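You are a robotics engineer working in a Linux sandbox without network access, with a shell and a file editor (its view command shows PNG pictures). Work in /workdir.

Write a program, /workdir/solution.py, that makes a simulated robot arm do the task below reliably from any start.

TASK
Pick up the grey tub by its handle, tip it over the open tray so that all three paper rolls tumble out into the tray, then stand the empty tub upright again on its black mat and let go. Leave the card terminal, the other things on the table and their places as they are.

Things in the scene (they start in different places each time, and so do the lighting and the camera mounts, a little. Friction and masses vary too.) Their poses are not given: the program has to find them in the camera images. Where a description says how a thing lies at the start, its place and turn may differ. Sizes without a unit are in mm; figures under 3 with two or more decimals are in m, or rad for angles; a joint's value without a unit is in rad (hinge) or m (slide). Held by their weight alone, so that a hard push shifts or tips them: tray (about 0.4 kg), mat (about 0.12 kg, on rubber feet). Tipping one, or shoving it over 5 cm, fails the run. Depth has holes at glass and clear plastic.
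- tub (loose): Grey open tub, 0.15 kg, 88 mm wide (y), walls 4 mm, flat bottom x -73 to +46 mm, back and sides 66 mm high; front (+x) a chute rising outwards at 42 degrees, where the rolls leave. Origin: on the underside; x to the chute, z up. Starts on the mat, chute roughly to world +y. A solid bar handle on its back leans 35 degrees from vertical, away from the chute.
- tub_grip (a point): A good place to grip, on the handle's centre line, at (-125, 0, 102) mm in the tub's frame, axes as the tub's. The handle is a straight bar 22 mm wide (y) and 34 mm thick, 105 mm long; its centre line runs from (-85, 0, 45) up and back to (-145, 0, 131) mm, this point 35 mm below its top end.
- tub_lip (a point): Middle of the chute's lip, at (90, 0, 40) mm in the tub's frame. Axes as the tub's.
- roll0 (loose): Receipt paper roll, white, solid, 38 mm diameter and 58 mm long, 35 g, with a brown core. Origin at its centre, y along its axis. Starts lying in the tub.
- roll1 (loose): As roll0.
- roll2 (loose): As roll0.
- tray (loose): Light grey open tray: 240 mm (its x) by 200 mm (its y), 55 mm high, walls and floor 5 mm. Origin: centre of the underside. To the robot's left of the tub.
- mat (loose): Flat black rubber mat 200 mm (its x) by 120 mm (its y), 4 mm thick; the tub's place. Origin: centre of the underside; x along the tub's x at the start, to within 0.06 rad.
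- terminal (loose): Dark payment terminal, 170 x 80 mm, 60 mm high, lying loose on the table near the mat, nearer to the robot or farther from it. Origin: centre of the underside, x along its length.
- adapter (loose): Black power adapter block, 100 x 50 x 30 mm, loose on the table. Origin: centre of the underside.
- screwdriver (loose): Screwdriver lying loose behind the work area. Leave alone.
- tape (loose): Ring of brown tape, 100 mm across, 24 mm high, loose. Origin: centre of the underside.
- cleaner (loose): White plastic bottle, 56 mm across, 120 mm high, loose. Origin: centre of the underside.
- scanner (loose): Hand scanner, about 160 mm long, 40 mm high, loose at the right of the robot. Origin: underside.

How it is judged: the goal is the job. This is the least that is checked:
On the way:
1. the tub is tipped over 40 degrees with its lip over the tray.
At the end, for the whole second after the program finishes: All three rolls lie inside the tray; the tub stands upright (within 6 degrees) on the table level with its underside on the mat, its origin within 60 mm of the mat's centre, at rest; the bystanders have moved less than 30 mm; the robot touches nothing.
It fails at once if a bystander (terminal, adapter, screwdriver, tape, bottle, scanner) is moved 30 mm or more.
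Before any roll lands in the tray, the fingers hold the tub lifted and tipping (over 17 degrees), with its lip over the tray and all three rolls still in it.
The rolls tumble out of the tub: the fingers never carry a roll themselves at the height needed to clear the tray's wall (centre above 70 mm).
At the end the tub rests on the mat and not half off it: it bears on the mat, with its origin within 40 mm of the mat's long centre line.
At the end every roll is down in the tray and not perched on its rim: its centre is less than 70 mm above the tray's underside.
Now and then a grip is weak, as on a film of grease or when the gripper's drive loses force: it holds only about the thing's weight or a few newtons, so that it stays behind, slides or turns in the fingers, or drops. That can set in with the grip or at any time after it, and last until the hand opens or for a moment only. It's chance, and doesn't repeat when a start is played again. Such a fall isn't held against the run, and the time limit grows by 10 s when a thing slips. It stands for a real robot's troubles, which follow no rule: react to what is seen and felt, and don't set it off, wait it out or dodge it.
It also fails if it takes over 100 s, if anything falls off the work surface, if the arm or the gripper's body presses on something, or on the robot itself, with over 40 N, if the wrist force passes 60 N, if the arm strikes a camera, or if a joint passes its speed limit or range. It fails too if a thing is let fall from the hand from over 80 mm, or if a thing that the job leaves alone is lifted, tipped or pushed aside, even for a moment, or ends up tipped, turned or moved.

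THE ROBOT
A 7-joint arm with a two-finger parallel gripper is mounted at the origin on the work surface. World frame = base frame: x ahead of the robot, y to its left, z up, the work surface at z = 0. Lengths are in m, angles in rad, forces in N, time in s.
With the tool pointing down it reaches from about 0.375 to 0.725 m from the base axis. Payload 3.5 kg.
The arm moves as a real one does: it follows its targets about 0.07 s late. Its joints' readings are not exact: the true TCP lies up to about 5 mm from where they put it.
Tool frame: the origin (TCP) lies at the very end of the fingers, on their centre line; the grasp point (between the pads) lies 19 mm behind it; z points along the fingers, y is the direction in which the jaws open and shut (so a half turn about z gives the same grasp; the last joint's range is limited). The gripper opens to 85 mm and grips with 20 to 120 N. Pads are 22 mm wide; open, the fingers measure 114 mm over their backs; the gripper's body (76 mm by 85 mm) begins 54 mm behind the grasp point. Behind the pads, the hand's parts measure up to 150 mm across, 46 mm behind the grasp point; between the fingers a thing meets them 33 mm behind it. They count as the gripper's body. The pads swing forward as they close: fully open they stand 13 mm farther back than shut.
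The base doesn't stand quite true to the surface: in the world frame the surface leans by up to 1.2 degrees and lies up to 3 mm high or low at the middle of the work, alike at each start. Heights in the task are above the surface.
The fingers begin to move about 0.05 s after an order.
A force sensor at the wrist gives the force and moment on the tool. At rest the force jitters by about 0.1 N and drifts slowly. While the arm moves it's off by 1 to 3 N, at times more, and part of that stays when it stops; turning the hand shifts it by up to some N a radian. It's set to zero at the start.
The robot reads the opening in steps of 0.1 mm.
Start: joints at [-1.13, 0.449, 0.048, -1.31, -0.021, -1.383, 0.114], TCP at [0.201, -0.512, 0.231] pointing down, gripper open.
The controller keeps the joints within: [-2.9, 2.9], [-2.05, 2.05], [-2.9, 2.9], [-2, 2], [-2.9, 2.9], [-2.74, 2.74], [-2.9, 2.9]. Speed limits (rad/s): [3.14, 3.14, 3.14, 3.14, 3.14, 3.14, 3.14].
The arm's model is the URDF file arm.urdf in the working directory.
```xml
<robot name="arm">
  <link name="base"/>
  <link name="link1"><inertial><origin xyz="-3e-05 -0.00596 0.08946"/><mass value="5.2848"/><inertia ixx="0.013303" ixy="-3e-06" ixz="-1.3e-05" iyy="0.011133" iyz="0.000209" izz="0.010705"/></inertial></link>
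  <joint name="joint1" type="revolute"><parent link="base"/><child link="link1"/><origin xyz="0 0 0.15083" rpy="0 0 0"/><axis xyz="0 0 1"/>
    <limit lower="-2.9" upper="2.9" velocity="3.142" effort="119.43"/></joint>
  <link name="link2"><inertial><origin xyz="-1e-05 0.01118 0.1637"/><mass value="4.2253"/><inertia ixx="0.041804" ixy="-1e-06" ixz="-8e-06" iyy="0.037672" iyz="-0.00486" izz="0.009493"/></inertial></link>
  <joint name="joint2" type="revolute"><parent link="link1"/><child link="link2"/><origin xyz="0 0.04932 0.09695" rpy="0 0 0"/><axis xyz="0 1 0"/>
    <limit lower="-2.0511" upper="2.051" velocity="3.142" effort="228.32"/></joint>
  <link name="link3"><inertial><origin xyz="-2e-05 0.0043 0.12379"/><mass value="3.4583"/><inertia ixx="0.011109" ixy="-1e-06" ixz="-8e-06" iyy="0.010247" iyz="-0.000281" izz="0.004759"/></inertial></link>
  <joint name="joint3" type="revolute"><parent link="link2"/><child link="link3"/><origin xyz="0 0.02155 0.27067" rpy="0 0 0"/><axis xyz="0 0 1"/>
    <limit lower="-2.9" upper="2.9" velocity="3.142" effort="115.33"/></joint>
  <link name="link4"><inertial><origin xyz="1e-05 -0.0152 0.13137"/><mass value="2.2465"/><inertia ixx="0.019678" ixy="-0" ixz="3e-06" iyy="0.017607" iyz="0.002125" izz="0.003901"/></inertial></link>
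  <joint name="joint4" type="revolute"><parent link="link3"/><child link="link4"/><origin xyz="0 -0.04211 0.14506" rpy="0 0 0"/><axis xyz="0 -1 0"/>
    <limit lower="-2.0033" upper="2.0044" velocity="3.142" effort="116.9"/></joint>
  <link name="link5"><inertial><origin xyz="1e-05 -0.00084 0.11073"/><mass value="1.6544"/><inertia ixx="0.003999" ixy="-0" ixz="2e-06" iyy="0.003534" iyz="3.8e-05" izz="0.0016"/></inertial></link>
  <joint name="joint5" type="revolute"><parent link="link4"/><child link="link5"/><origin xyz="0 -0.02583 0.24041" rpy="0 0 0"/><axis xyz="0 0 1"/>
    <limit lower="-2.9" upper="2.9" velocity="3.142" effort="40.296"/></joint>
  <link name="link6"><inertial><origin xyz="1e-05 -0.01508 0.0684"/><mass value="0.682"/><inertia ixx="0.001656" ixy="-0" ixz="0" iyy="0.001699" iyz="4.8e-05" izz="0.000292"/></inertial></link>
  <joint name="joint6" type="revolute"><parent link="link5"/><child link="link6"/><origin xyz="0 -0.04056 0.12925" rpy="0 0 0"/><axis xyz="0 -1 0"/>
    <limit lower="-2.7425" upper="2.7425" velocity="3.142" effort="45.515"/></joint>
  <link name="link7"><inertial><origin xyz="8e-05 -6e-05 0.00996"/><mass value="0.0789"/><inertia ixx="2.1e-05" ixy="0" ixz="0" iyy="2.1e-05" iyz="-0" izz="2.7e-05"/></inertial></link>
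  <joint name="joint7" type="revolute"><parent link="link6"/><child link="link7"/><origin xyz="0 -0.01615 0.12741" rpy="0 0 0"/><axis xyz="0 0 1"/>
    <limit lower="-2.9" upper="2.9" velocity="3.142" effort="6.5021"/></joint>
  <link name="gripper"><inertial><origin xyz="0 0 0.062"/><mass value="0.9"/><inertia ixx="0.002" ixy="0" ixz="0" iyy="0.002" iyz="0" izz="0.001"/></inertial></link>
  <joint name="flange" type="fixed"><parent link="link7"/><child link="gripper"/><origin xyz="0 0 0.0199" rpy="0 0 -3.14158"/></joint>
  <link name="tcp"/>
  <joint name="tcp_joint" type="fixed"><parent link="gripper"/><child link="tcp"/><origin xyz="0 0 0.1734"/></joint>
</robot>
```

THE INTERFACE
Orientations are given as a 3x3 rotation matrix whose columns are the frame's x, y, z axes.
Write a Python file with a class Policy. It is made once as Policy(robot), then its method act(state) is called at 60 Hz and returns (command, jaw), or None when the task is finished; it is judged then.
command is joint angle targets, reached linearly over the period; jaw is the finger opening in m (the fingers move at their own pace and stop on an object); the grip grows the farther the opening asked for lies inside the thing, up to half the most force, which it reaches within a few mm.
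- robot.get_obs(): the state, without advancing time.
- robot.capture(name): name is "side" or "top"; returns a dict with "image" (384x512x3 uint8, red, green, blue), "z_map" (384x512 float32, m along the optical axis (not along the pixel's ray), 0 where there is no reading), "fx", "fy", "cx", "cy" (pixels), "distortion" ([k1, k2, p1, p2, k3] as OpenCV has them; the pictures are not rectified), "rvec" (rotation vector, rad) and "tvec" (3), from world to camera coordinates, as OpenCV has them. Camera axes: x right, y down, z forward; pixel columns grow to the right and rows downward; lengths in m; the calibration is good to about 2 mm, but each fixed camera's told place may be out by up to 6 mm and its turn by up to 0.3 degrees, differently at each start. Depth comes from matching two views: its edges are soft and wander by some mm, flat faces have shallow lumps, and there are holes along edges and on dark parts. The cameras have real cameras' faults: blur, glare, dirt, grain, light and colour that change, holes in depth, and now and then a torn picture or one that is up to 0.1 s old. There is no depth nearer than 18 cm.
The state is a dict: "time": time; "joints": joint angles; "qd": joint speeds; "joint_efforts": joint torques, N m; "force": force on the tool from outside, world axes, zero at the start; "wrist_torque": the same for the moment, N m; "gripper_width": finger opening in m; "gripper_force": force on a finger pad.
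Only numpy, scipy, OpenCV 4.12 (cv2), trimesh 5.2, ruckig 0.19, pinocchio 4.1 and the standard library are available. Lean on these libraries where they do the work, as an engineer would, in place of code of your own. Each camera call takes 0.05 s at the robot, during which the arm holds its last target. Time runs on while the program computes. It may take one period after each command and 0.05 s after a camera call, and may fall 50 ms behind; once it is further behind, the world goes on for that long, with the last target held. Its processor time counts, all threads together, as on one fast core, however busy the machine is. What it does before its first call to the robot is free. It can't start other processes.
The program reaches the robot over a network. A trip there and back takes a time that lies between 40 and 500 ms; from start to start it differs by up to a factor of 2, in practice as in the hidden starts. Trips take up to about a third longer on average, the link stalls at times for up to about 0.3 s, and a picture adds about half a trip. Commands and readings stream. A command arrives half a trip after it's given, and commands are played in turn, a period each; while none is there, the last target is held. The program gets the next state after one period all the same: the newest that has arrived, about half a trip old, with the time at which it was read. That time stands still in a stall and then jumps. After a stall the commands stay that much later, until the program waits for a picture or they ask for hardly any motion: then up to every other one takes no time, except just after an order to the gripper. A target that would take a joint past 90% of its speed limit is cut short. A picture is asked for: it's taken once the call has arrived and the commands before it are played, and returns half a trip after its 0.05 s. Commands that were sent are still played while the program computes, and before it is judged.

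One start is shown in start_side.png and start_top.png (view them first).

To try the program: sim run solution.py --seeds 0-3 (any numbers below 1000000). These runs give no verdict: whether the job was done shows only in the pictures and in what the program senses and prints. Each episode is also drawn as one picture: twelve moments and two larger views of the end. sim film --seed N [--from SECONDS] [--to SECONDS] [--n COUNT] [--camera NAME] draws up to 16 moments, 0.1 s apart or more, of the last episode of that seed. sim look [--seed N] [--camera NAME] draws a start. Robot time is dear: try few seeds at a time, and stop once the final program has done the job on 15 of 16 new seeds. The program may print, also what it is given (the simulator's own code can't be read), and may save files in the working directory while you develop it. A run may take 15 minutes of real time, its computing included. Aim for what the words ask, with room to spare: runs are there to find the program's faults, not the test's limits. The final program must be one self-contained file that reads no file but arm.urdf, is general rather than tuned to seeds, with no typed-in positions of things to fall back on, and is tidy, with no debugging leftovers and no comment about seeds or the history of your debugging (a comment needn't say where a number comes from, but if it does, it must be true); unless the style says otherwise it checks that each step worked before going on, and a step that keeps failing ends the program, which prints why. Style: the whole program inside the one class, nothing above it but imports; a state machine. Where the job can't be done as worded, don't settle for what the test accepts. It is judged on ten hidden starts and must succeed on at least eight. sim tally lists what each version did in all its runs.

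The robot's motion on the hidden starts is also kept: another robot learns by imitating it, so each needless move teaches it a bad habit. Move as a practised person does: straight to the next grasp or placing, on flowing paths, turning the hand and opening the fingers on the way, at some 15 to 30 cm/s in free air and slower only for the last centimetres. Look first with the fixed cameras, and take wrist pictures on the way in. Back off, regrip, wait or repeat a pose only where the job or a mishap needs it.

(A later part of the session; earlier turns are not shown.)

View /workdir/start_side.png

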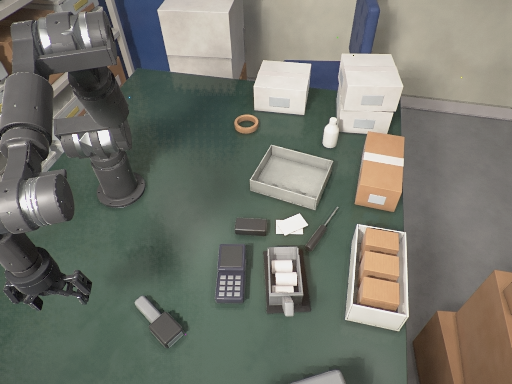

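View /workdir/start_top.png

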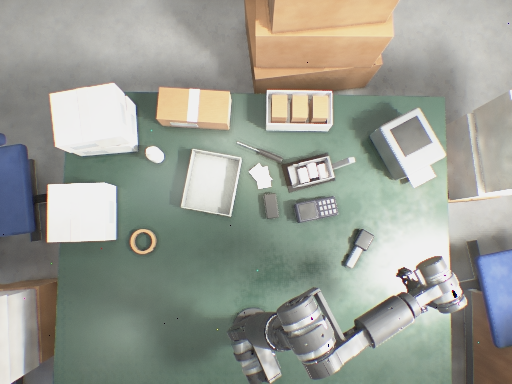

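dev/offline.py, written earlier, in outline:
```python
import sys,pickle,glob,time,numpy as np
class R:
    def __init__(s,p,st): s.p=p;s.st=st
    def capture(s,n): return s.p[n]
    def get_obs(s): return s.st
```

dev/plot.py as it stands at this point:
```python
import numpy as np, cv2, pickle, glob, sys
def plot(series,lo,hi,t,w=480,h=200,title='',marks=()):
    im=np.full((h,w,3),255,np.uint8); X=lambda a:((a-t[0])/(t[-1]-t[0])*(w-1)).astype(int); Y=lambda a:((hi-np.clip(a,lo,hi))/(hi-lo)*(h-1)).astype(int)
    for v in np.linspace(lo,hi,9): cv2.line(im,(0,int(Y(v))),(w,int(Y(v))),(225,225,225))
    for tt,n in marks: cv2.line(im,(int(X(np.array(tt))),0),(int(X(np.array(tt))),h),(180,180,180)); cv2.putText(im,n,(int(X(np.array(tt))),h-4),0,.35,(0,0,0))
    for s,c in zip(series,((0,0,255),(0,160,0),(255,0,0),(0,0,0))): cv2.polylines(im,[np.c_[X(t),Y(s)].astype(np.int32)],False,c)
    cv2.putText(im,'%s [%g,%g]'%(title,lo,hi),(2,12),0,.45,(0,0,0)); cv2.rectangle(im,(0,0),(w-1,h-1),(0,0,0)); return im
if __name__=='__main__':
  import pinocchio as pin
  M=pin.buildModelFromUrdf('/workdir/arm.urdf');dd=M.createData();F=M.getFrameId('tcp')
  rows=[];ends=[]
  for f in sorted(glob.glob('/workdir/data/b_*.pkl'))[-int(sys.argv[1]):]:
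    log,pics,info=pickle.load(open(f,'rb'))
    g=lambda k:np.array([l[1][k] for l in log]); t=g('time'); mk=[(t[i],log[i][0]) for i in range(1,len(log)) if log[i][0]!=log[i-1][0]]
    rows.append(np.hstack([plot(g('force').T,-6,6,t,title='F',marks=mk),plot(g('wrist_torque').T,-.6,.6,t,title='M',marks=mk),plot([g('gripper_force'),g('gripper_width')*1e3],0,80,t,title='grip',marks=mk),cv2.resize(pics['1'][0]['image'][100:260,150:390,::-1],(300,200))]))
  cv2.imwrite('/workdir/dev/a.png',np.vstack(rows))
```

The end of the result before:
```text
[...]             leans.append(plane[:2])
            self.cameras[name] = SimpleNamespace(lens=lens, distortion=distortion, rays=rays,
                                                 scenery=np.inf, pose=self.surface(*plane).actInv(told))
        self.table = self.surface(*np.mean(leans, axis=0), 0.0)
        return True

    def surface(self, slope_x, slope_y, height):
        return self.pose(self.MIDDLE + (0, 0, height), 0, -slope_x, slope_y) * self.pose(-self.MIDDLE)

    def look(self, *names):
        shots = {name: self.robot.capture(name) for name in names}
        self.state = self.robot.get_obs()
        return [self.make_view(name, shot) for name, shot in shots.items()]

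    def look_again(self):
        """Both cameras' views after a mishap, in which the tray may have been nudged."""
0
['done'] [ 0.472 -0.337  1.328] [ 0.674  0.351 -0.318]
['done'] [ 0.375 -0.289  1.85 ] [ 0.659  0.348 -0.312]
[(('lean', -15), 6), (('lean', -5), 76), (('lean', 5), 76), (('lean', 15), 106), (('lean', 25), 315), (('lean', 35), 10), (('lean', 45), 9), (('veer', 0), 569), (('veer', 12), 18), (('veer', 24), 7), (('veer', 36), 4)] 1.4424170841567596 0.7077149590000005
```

```bash
cd /workdir; cat > dev/prof.py <<'E'
from offline import *
from plot import plot
import cv2
from scipy import ndimage
def starts():
    for p,st,_,_ in sets(): yield p,st
    for f in sorted(glob.glob('/workdir/data/r_*.pkl')):
        log,shots,*_=pickle.load(open(f,'rb')); yield {s[0]:s[1] for s in shots[:2]},log[0][1]
ims=[];out=[]
for p,st in starts():
    P=Policy(R(p,st));P.sense(st);P.survey();Q=[];n=[]
    for f in(P.reach,P.pour,P.bring_back,P.back_off):
        f();Q+=[x[0] for x in P.path];n.append(len(Q));P.q=P.path[-1][0];P.path.clear()
    X=[P.tool_pose(q) for q in Q];T=[x*P.hold.inverse() for x in X];t=np.arange(len(Q))/60
    v=np.r_[0,np.linalg.norm(np.diff([x.translation for x in X],axis=0),axis=1)*60]
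    gaps=[]
    for x in T[n[0]:n[2]]:
        u=P.moved(x,P.underside);g=P.look_up(P.ground,u);gaps.append(np.where(g>.012,u[:,2]-g,1).min())
    c=np.array([P.coords(x,P.LIP) for x in T]);c[:n[0]]=c[n[0]];c[n[2]:]=c[n[2]-1]
    ins=np.array([P.tray.actInv(a[:3])[1]+.095 for a in c]);i=np.argmax(c[:,4]>np.radians(17));j=np.argmax(c[:,4]>np.radians(35))
    out.append([v.max(),min(gaps),ins[i],ins[j],c[j,2],t[-1]])
    if len(ims)<6: ims.append(plot([v,c[:,2]*2,c[:,4]/3,ins],0,.4,t,w=600,h=260,title='speed(r) 2*lipz(g) pitch/3(b) inset(k)'))
o=np.array(out);print(len(o),'vmax gap inset17 inset35 lipz35 T\n',o.min(0),'\n',o.max(0), np.sort(o[:,1])[:6])
cv2.imwrite('dev/a.png',np.vstack([np.hstack(ims[:3]),np.hstack(ims[3:])]))
E
OMP_NUM_THREADS=1 python3 dev/prof.py
```

View /workdir/dev/a.png

```text
52 vmax gap inset17 inset35 lipz35 T
 [0.289 0.016 0.068 0.05  0.09  8.85 ] 
 [ 0.307  0.016  0.078  0.062  0.09  11.05 ] [0.016 0.016 0.016 0.016 0.016 0.016]
```

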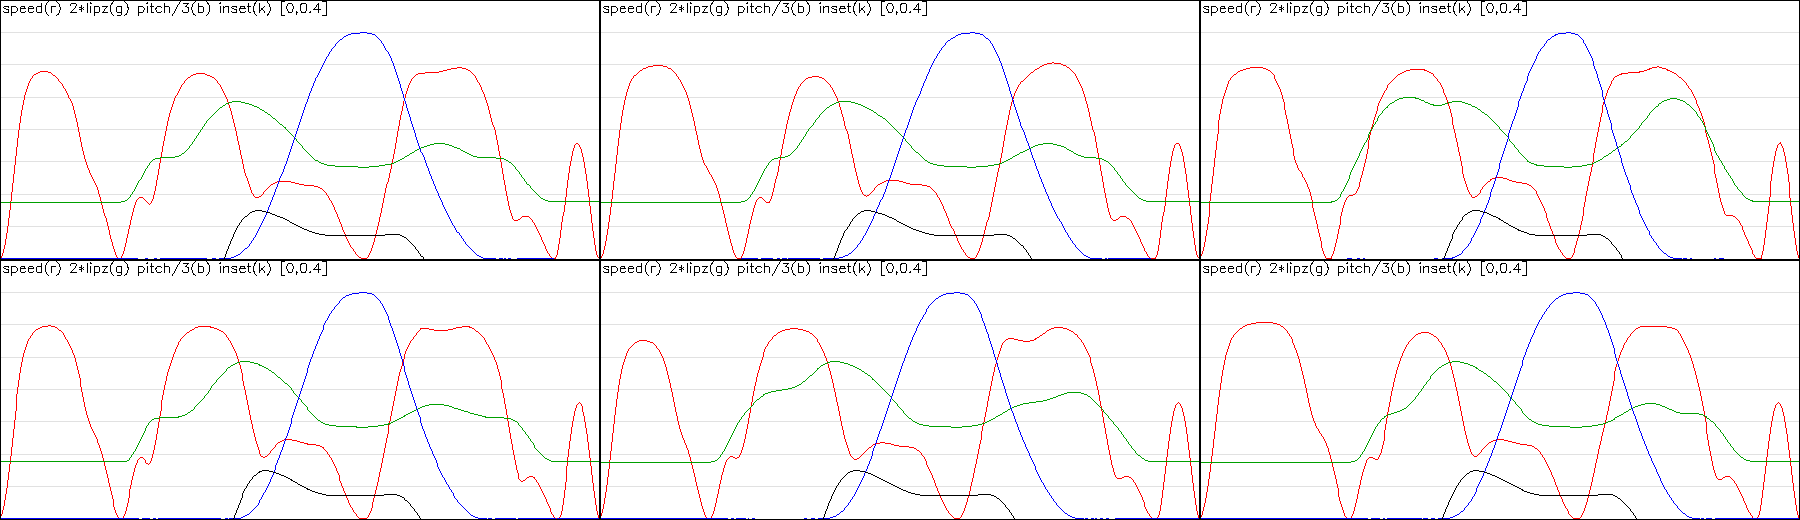

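```bash
cd /workdir; cat > dev/ends.py <<'E'
import cv2,glob,sys,os,numpy as np
o=[]
for s in range(int(sys.argv[1]),int(sys.argv[2])+1):
    im=cv2.imread(max(glob.glob('/workdir/pics/film_*_%d.png'%s),key=os.path.getmtime))
    top=cv2.resize(im[675+105:675+315,170:470],(450,315),interpolation=cv2.INTER_CUBIC)
    a,b=[cv2.cvtColor(x,cv2.COLOR_BGR2GRAY) for x in(im[:225,:300],im[450:675,900:1200])]
    d=cv2.resize(np.dstack([b,b,a])[55:220,60:260],(382,315),interpolation=cv2.INTER_CUBIC)
    cv2.putText(top,str(s),(3,18),0,.6,(0,255,255),2);o.append(np.hstack([top,d]))
cv2.imwrite('/workdir/dev/a.png',np.vstack([np.hstack(o[i:i+2]) for i in range(0,len(o),2)]))
E
sim run solution.py --seeds 1000-1007 | grep -v drawn; python3 dev/ends.py 1000 1007
```

View /workdir/dev/a.png

```text
seed 1000: ran (17.28 s, 0.91 s of it while the program computed)
  peaks (forces smoothed over 0.04 s; joint_speed as a share of its limit): {'wrist_N': 4.64, 'joint_speed': 0.4}
  printed:
    The tub is pitched 1 degrees; the grip is firm.
    Done: three rolls in the tray, the empty tub on its mat.
seed 1001: ran (14.01 s, 0.23 s of it while the program computed)
  peaks (forces smoothed over 0.04 s; joint_speed as a share of its limit): {'wrist_N': 5.87, 'joint_speed': 0.31}
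  printed:
    Done: three rolls in the tray, the empty tub on its mat.
seed 1002: ran (13.73 s, 0.25 s of it while the program computed)
  peaks (forces smoothed over 0.04 s; joint_speed as a share of its limit): {'wrist_N': 7.11, 'joint_speed': 0.4}
  printed:
    Done: three rolls in the tray, the empty tub on its mat.
seed 1003: ran (14.18 s, 0.23 s of it while the program computed)
  peaks (forces smoothed over 0.04 s; joint_speed as a share of its limit): {'wrist_N': 4.07, 'joint_speed': 0.36}
  printed:
    Done: three rolls in the tray, the empty tub on its mat.
seed 1004: ran (13.75 s, 0.21 s of it while the program computed)
  peaks (forces smoothed over 0.04 s; joint_speed as a share of its limit): {'wrist_N': 9.31, 'joint_speed': 0.38}
  printed:
    Done: three rolls in the tray, the empty tub on its mat.
seed 1005: ran (12.51 s, 0.22 s of it while the program computed)
  peaks (forces smoothed over 0.04 s; joint_speed as a share of its limit): {'wrist_N': 3.48, 'joint_speed': 0.39}
  printed:
    Done: three rolls in the tray, the empty tub on its mat.
seed 1006: ran (13.81 s, 0.16 s of it while the program computed)
  peaks (forces smoothed over 0.04 s; joint_speed as a share of its limit): {'wrist_N': 5.56, 'joint_speed': 0.35}
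  printed:
    Done: three rolls in the tray, the empty tub on its mat.
seed 1007: ran (13.39 s, 0.24 s of it while the program computed)
  peaks (forces smoothed over 0.04 s; joint_speed as a share of its limit): {'wrist_N': 7.93, 'joint_speed': 0.43}
  printed:
    Done: three rolls in the tray, the empty tub on its mat.
8 run
```

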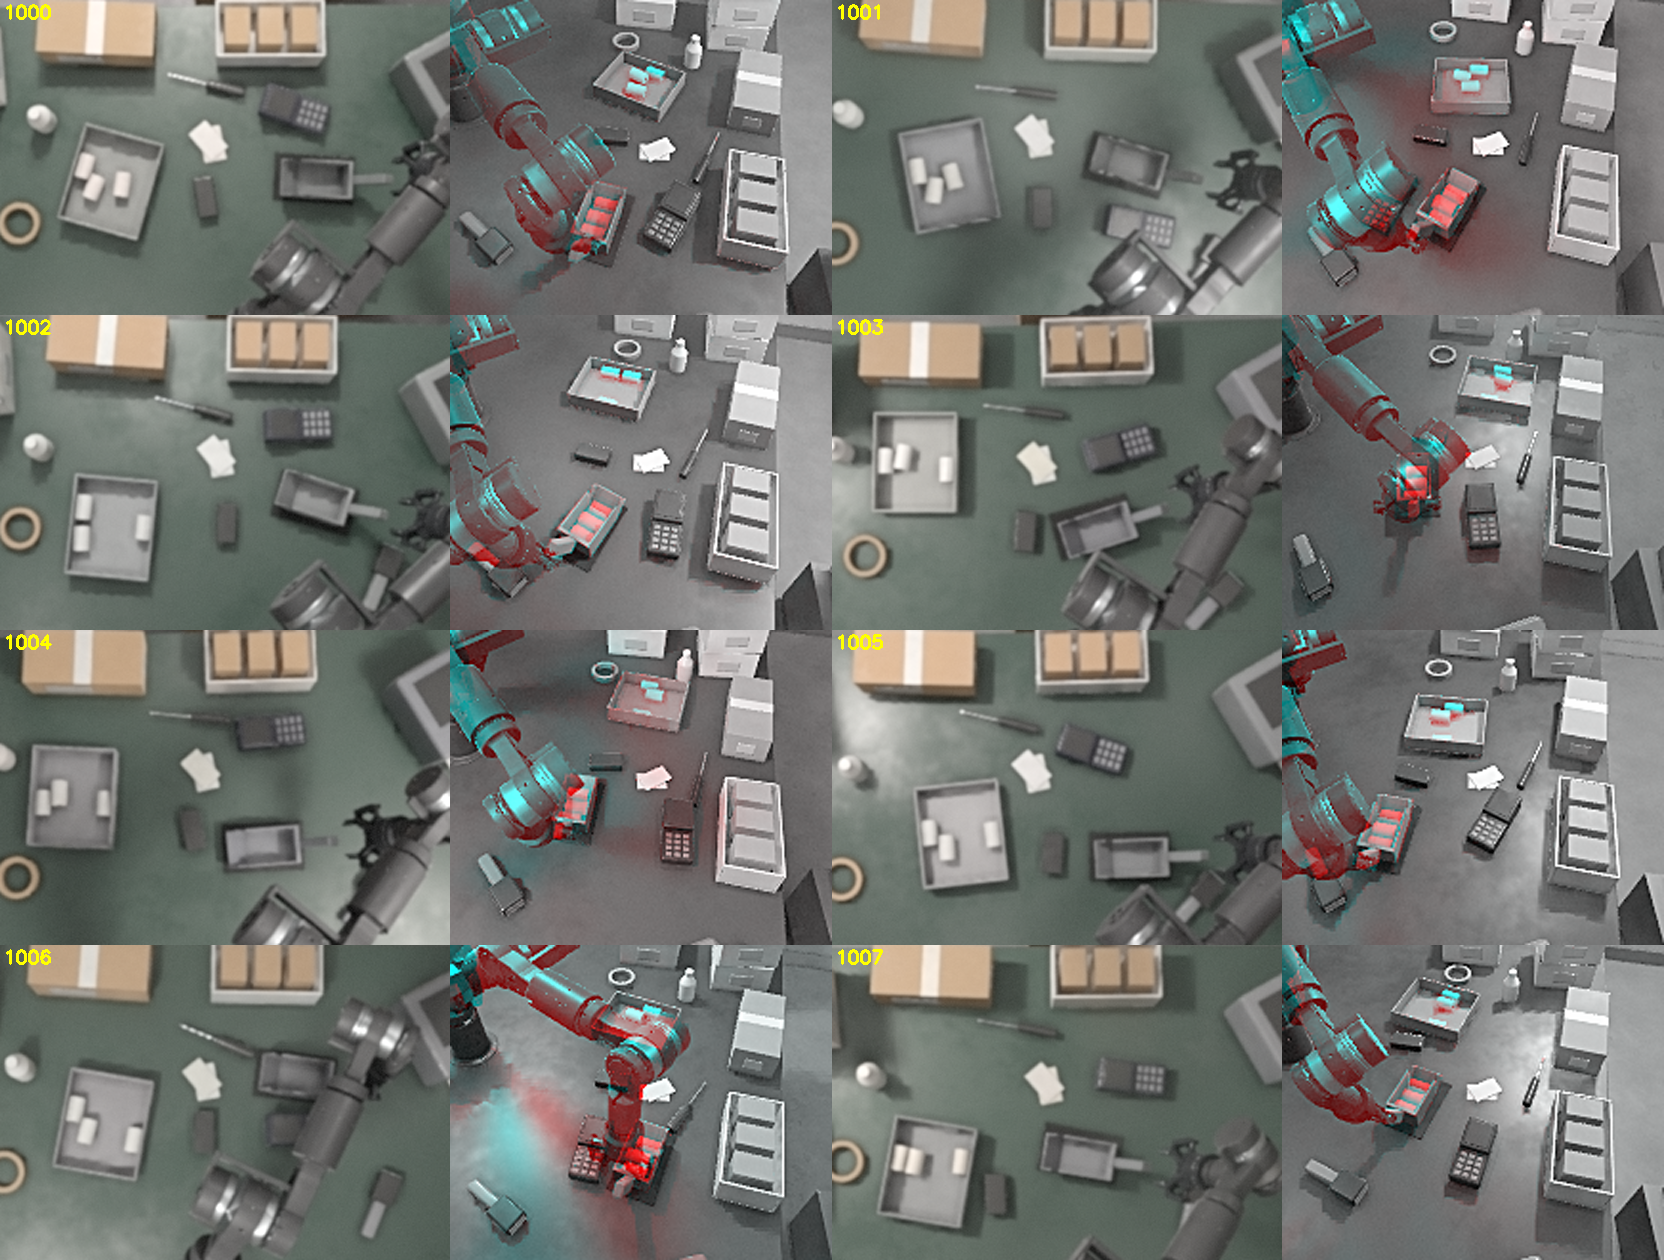

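```bash
cd /workdir; sim run solution.py --seeds 1008-1015 | grep -v drawn; python3 dev/ends.py 1008 1015
```

View /workdir/dev/a.png

```text
seed 1008: ran (13.82 s, 0.23 s of it while the program computed)
  peaks (forces smoothed over 0.04 s; joint_speed as a share of its limit): {'wrist_N': 4.49, 'joint_speed': 0.31}
  printed:
    Done: three rolls in the tray, the empty tub on its mat.
seed 1009: ran (12.94 s, 0.23 s of it while the program computed)
  peaks (forces smoothed over 0.04 s; joint_speed as a share of its limit): {'wrist_N': 7.93, 'joint_speed': 0.37}
  printed:
    Done: three rolls in the tray, the empty tub on its mat.
seed 1010: ran (13.38 s, 0.16 s of it while the program computed)
  peaks (forces smoothed over 0.04 s; joint_speed as a share of its limit): {'wrist_N': 9.28, 'joint_speed': 0.28}
  printed:
    Done: three rolls in the tray, the empty tub on its mat.
seed 1011: ran (14.32 s, 0.31 s of it while the program computed)
  peaks (forces smoothed over 0.04 s; joint_speed as a share of its limit): {'wrist_N': 6.9, 'joint_speed': 0.46}
  printed:
    Done: three rolls in the tray, the empty tub on its mat.
seed 1012: ran (13.97 s, 0.25 s of it while the program computed)
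  peaks (forces smoothed over 0.04 s; joint_speed as a share of its limit): {'wrist_N': 4.17, 'joint_speed': 0.38}
  printed:
    Done: three rolls in the tray, the empty tub on its mat.
seed 1013: ran (13.72 s, 0.21 s of it while the program computed)
  peaks (forces smoothed over 0.04 s; joint_speed as a share of its limit): {'wrist_N': 9.6, 'joint_speed': 0.34}
  printed:
    Done: three rolls in the tray, the empty tub on its mat.
seed 1014: ran (14.16 s, 0.19 s of it while the program computed)
  peaks (forces smoothed over 0.04 s; joint_speed as a share of its limit): {'wrist_N': 7.69, 'joint_speed': 0.29}
  printed:
    Done: three rolls in the tray, the empty tub on its mat.
seed 1015: ran (14.43 s, 0.28 s of it while the program computed)
  peaks (forces smoothed over 0.04 s; joint_speed as a share of its limit): {'wrist_N': 3.15, 'joint_speed': 0.35}
  printed:
    Done: three rolls in the tray, the empty tub on its mat.
8 run
```

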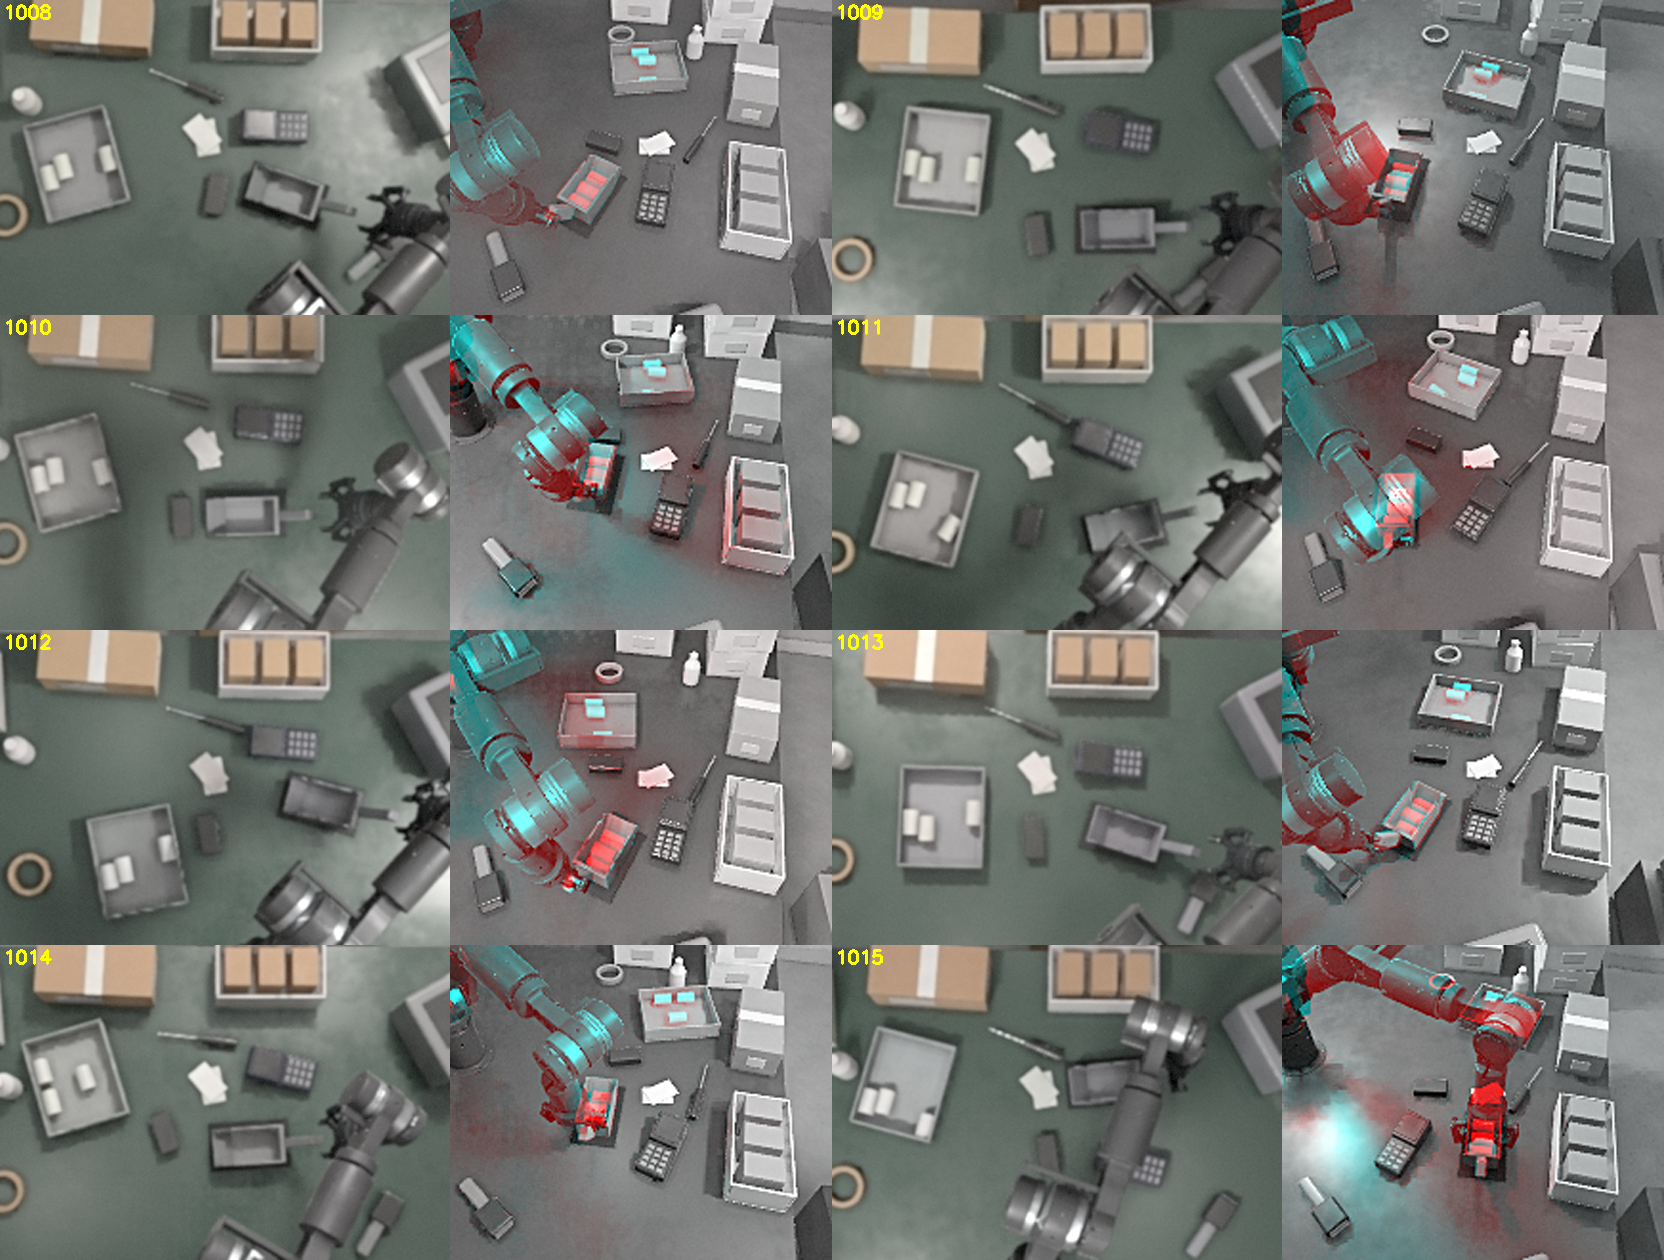

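```bash
cd /workdir; sim tally solution.py | tail -8; rm -rf data dev __pycache__; grep -n -i -E "seed|debug|todo" solution.py; python3 -B -c "
import ast;print([type(n).__name__ for n in ast.parse(open('solution.py').read()).body])"; wc -l solution.py; ls
```

```text
version 22, dev/run.py: 1 runs, on seeds 37; peak wrist force 13 N, highest fall 35 mm, largest shift of a thing to be left alone 0 mm
version 23, dev/run.py: 1 runs, on seeds 38; peak wrist force 0 N, highest fall 0 mm, largest shift of a thing to be left alone 0 mm
version 24, dev/run.py: 1 runs, on seeds 39; peak wrist force 9 N, highest fall 49 mm, largest shift of a thing to be left alone 6 mm
version 25, dev/run.py: 1 runs, on seeds 40; peak wrist force 6 N, highest fall 58 mm, largest shift of a thing to be left alone 123 mm
version 26, dev/run.py: 1 runs, on seeds 37; peak wrist force 4 N, highest fall 24 mm, largest shift of a thing to be left alone 0 mm
version 27, dev/run.py: 1 runs, on seeds 38; peak wrist force 4 N, highest fall 51 mm, largest shift of a thing to be left alone 0 mm
version 28, dev/run.py: 2 runs, on seeds 41-42; peak wrist force 12 N, highest fall 57 mm, largest shift of a thing to be left alone 0 mm
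version 29, solution.py as it stands: 16 runs, on seeds 1000-1015; peak wrist force 10 N, highest fall 60 mm, largest shift of a thing to be left alone 0 mm
752:        points, faces = trimesh.sample.sample_surface(mesh, 12000, seed=0)
['ImportFrom', 'ImportFrom', 'ImportFrom', 'ImportFrom', 'Import', 'Import', 'Import', 'Import', 'ImportFrom', 'ImportFrom', 'ImportFrom', 'ImportFrom', 'ClassDef']
891 solution.py
arm.urdf
pics
solution.py
start_side.png
start_top.png
```

```bash
cd /workdir; sim tally | cut -c1-190
```

```text
versions 1-17: 44 runs
version 18, dev/run.py: 1 runs, on seeds 33; peak wrist force 26 N, highest fall 49 mm, largest shift of a thing to be left alone 33 mm
version 19, dev/run.py: 1 runs, on seeds 34; peak wrist force 9 N, highest fall 52 mm, largest shift of a thing to be left alone 0 mm
version 20, dev/run.py: 1 runs, on seeds 35; peak wrist force 4 N, highest fall 57 mm, largest shift of a thing to be left alone 0 mm
version 21, dev/run.py: 1 runs, on seeds 36; peak wrist force 6 N, highest fall 21 mm, largest shift of a thing to be left alone 0 mm
version 22, dev/run.py: 1 runs, on seeds 37; peak wrist force 13 N, highest fall 35 mm, largest shift of a thing to be left alone 0 mm
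version 23, dev/run.py: 1 runs, on seeds 38; peak wrist force 0 N, highest fall 0 mm, largest shift of a thing to be left alone 0 mm
version 24, dev/run.py: 1 runs, on seeds 39; peak wrist force 9 N, highest fall 49 mm, largest shift of a thing to be left alone 6 mm
version 25, dev/run.py: 1 runs, on seeds 40; peak wrist force 6 N, highest fall 58 mm, largest shift of a thing to be left alone 123 mm
version 26, dev/run.py: 1 runs, on seeds 37; peak wrist force 4 N, highest fall 24 mm, largest shift of a thing to be left alone 0 mm
version 27, dev/run.py: 1 runs, on seeds 38; peak wrist force 4 N, highest fall 51 mm, largest shift of a thing to be left alone 0 mm
version 28, dev/run.py: 2 runs, on seeds 41-42; peak wrist force 12 N, highest fall 57 mm, largest shift of a thing to be left alone 0 mm
version 29, solution.py as it stands: 16 runs, on seeds 1000-1015; peak wrist force 10 N, highest fall 60 mm, largest shift of a thing to be left alone 0 mm
```

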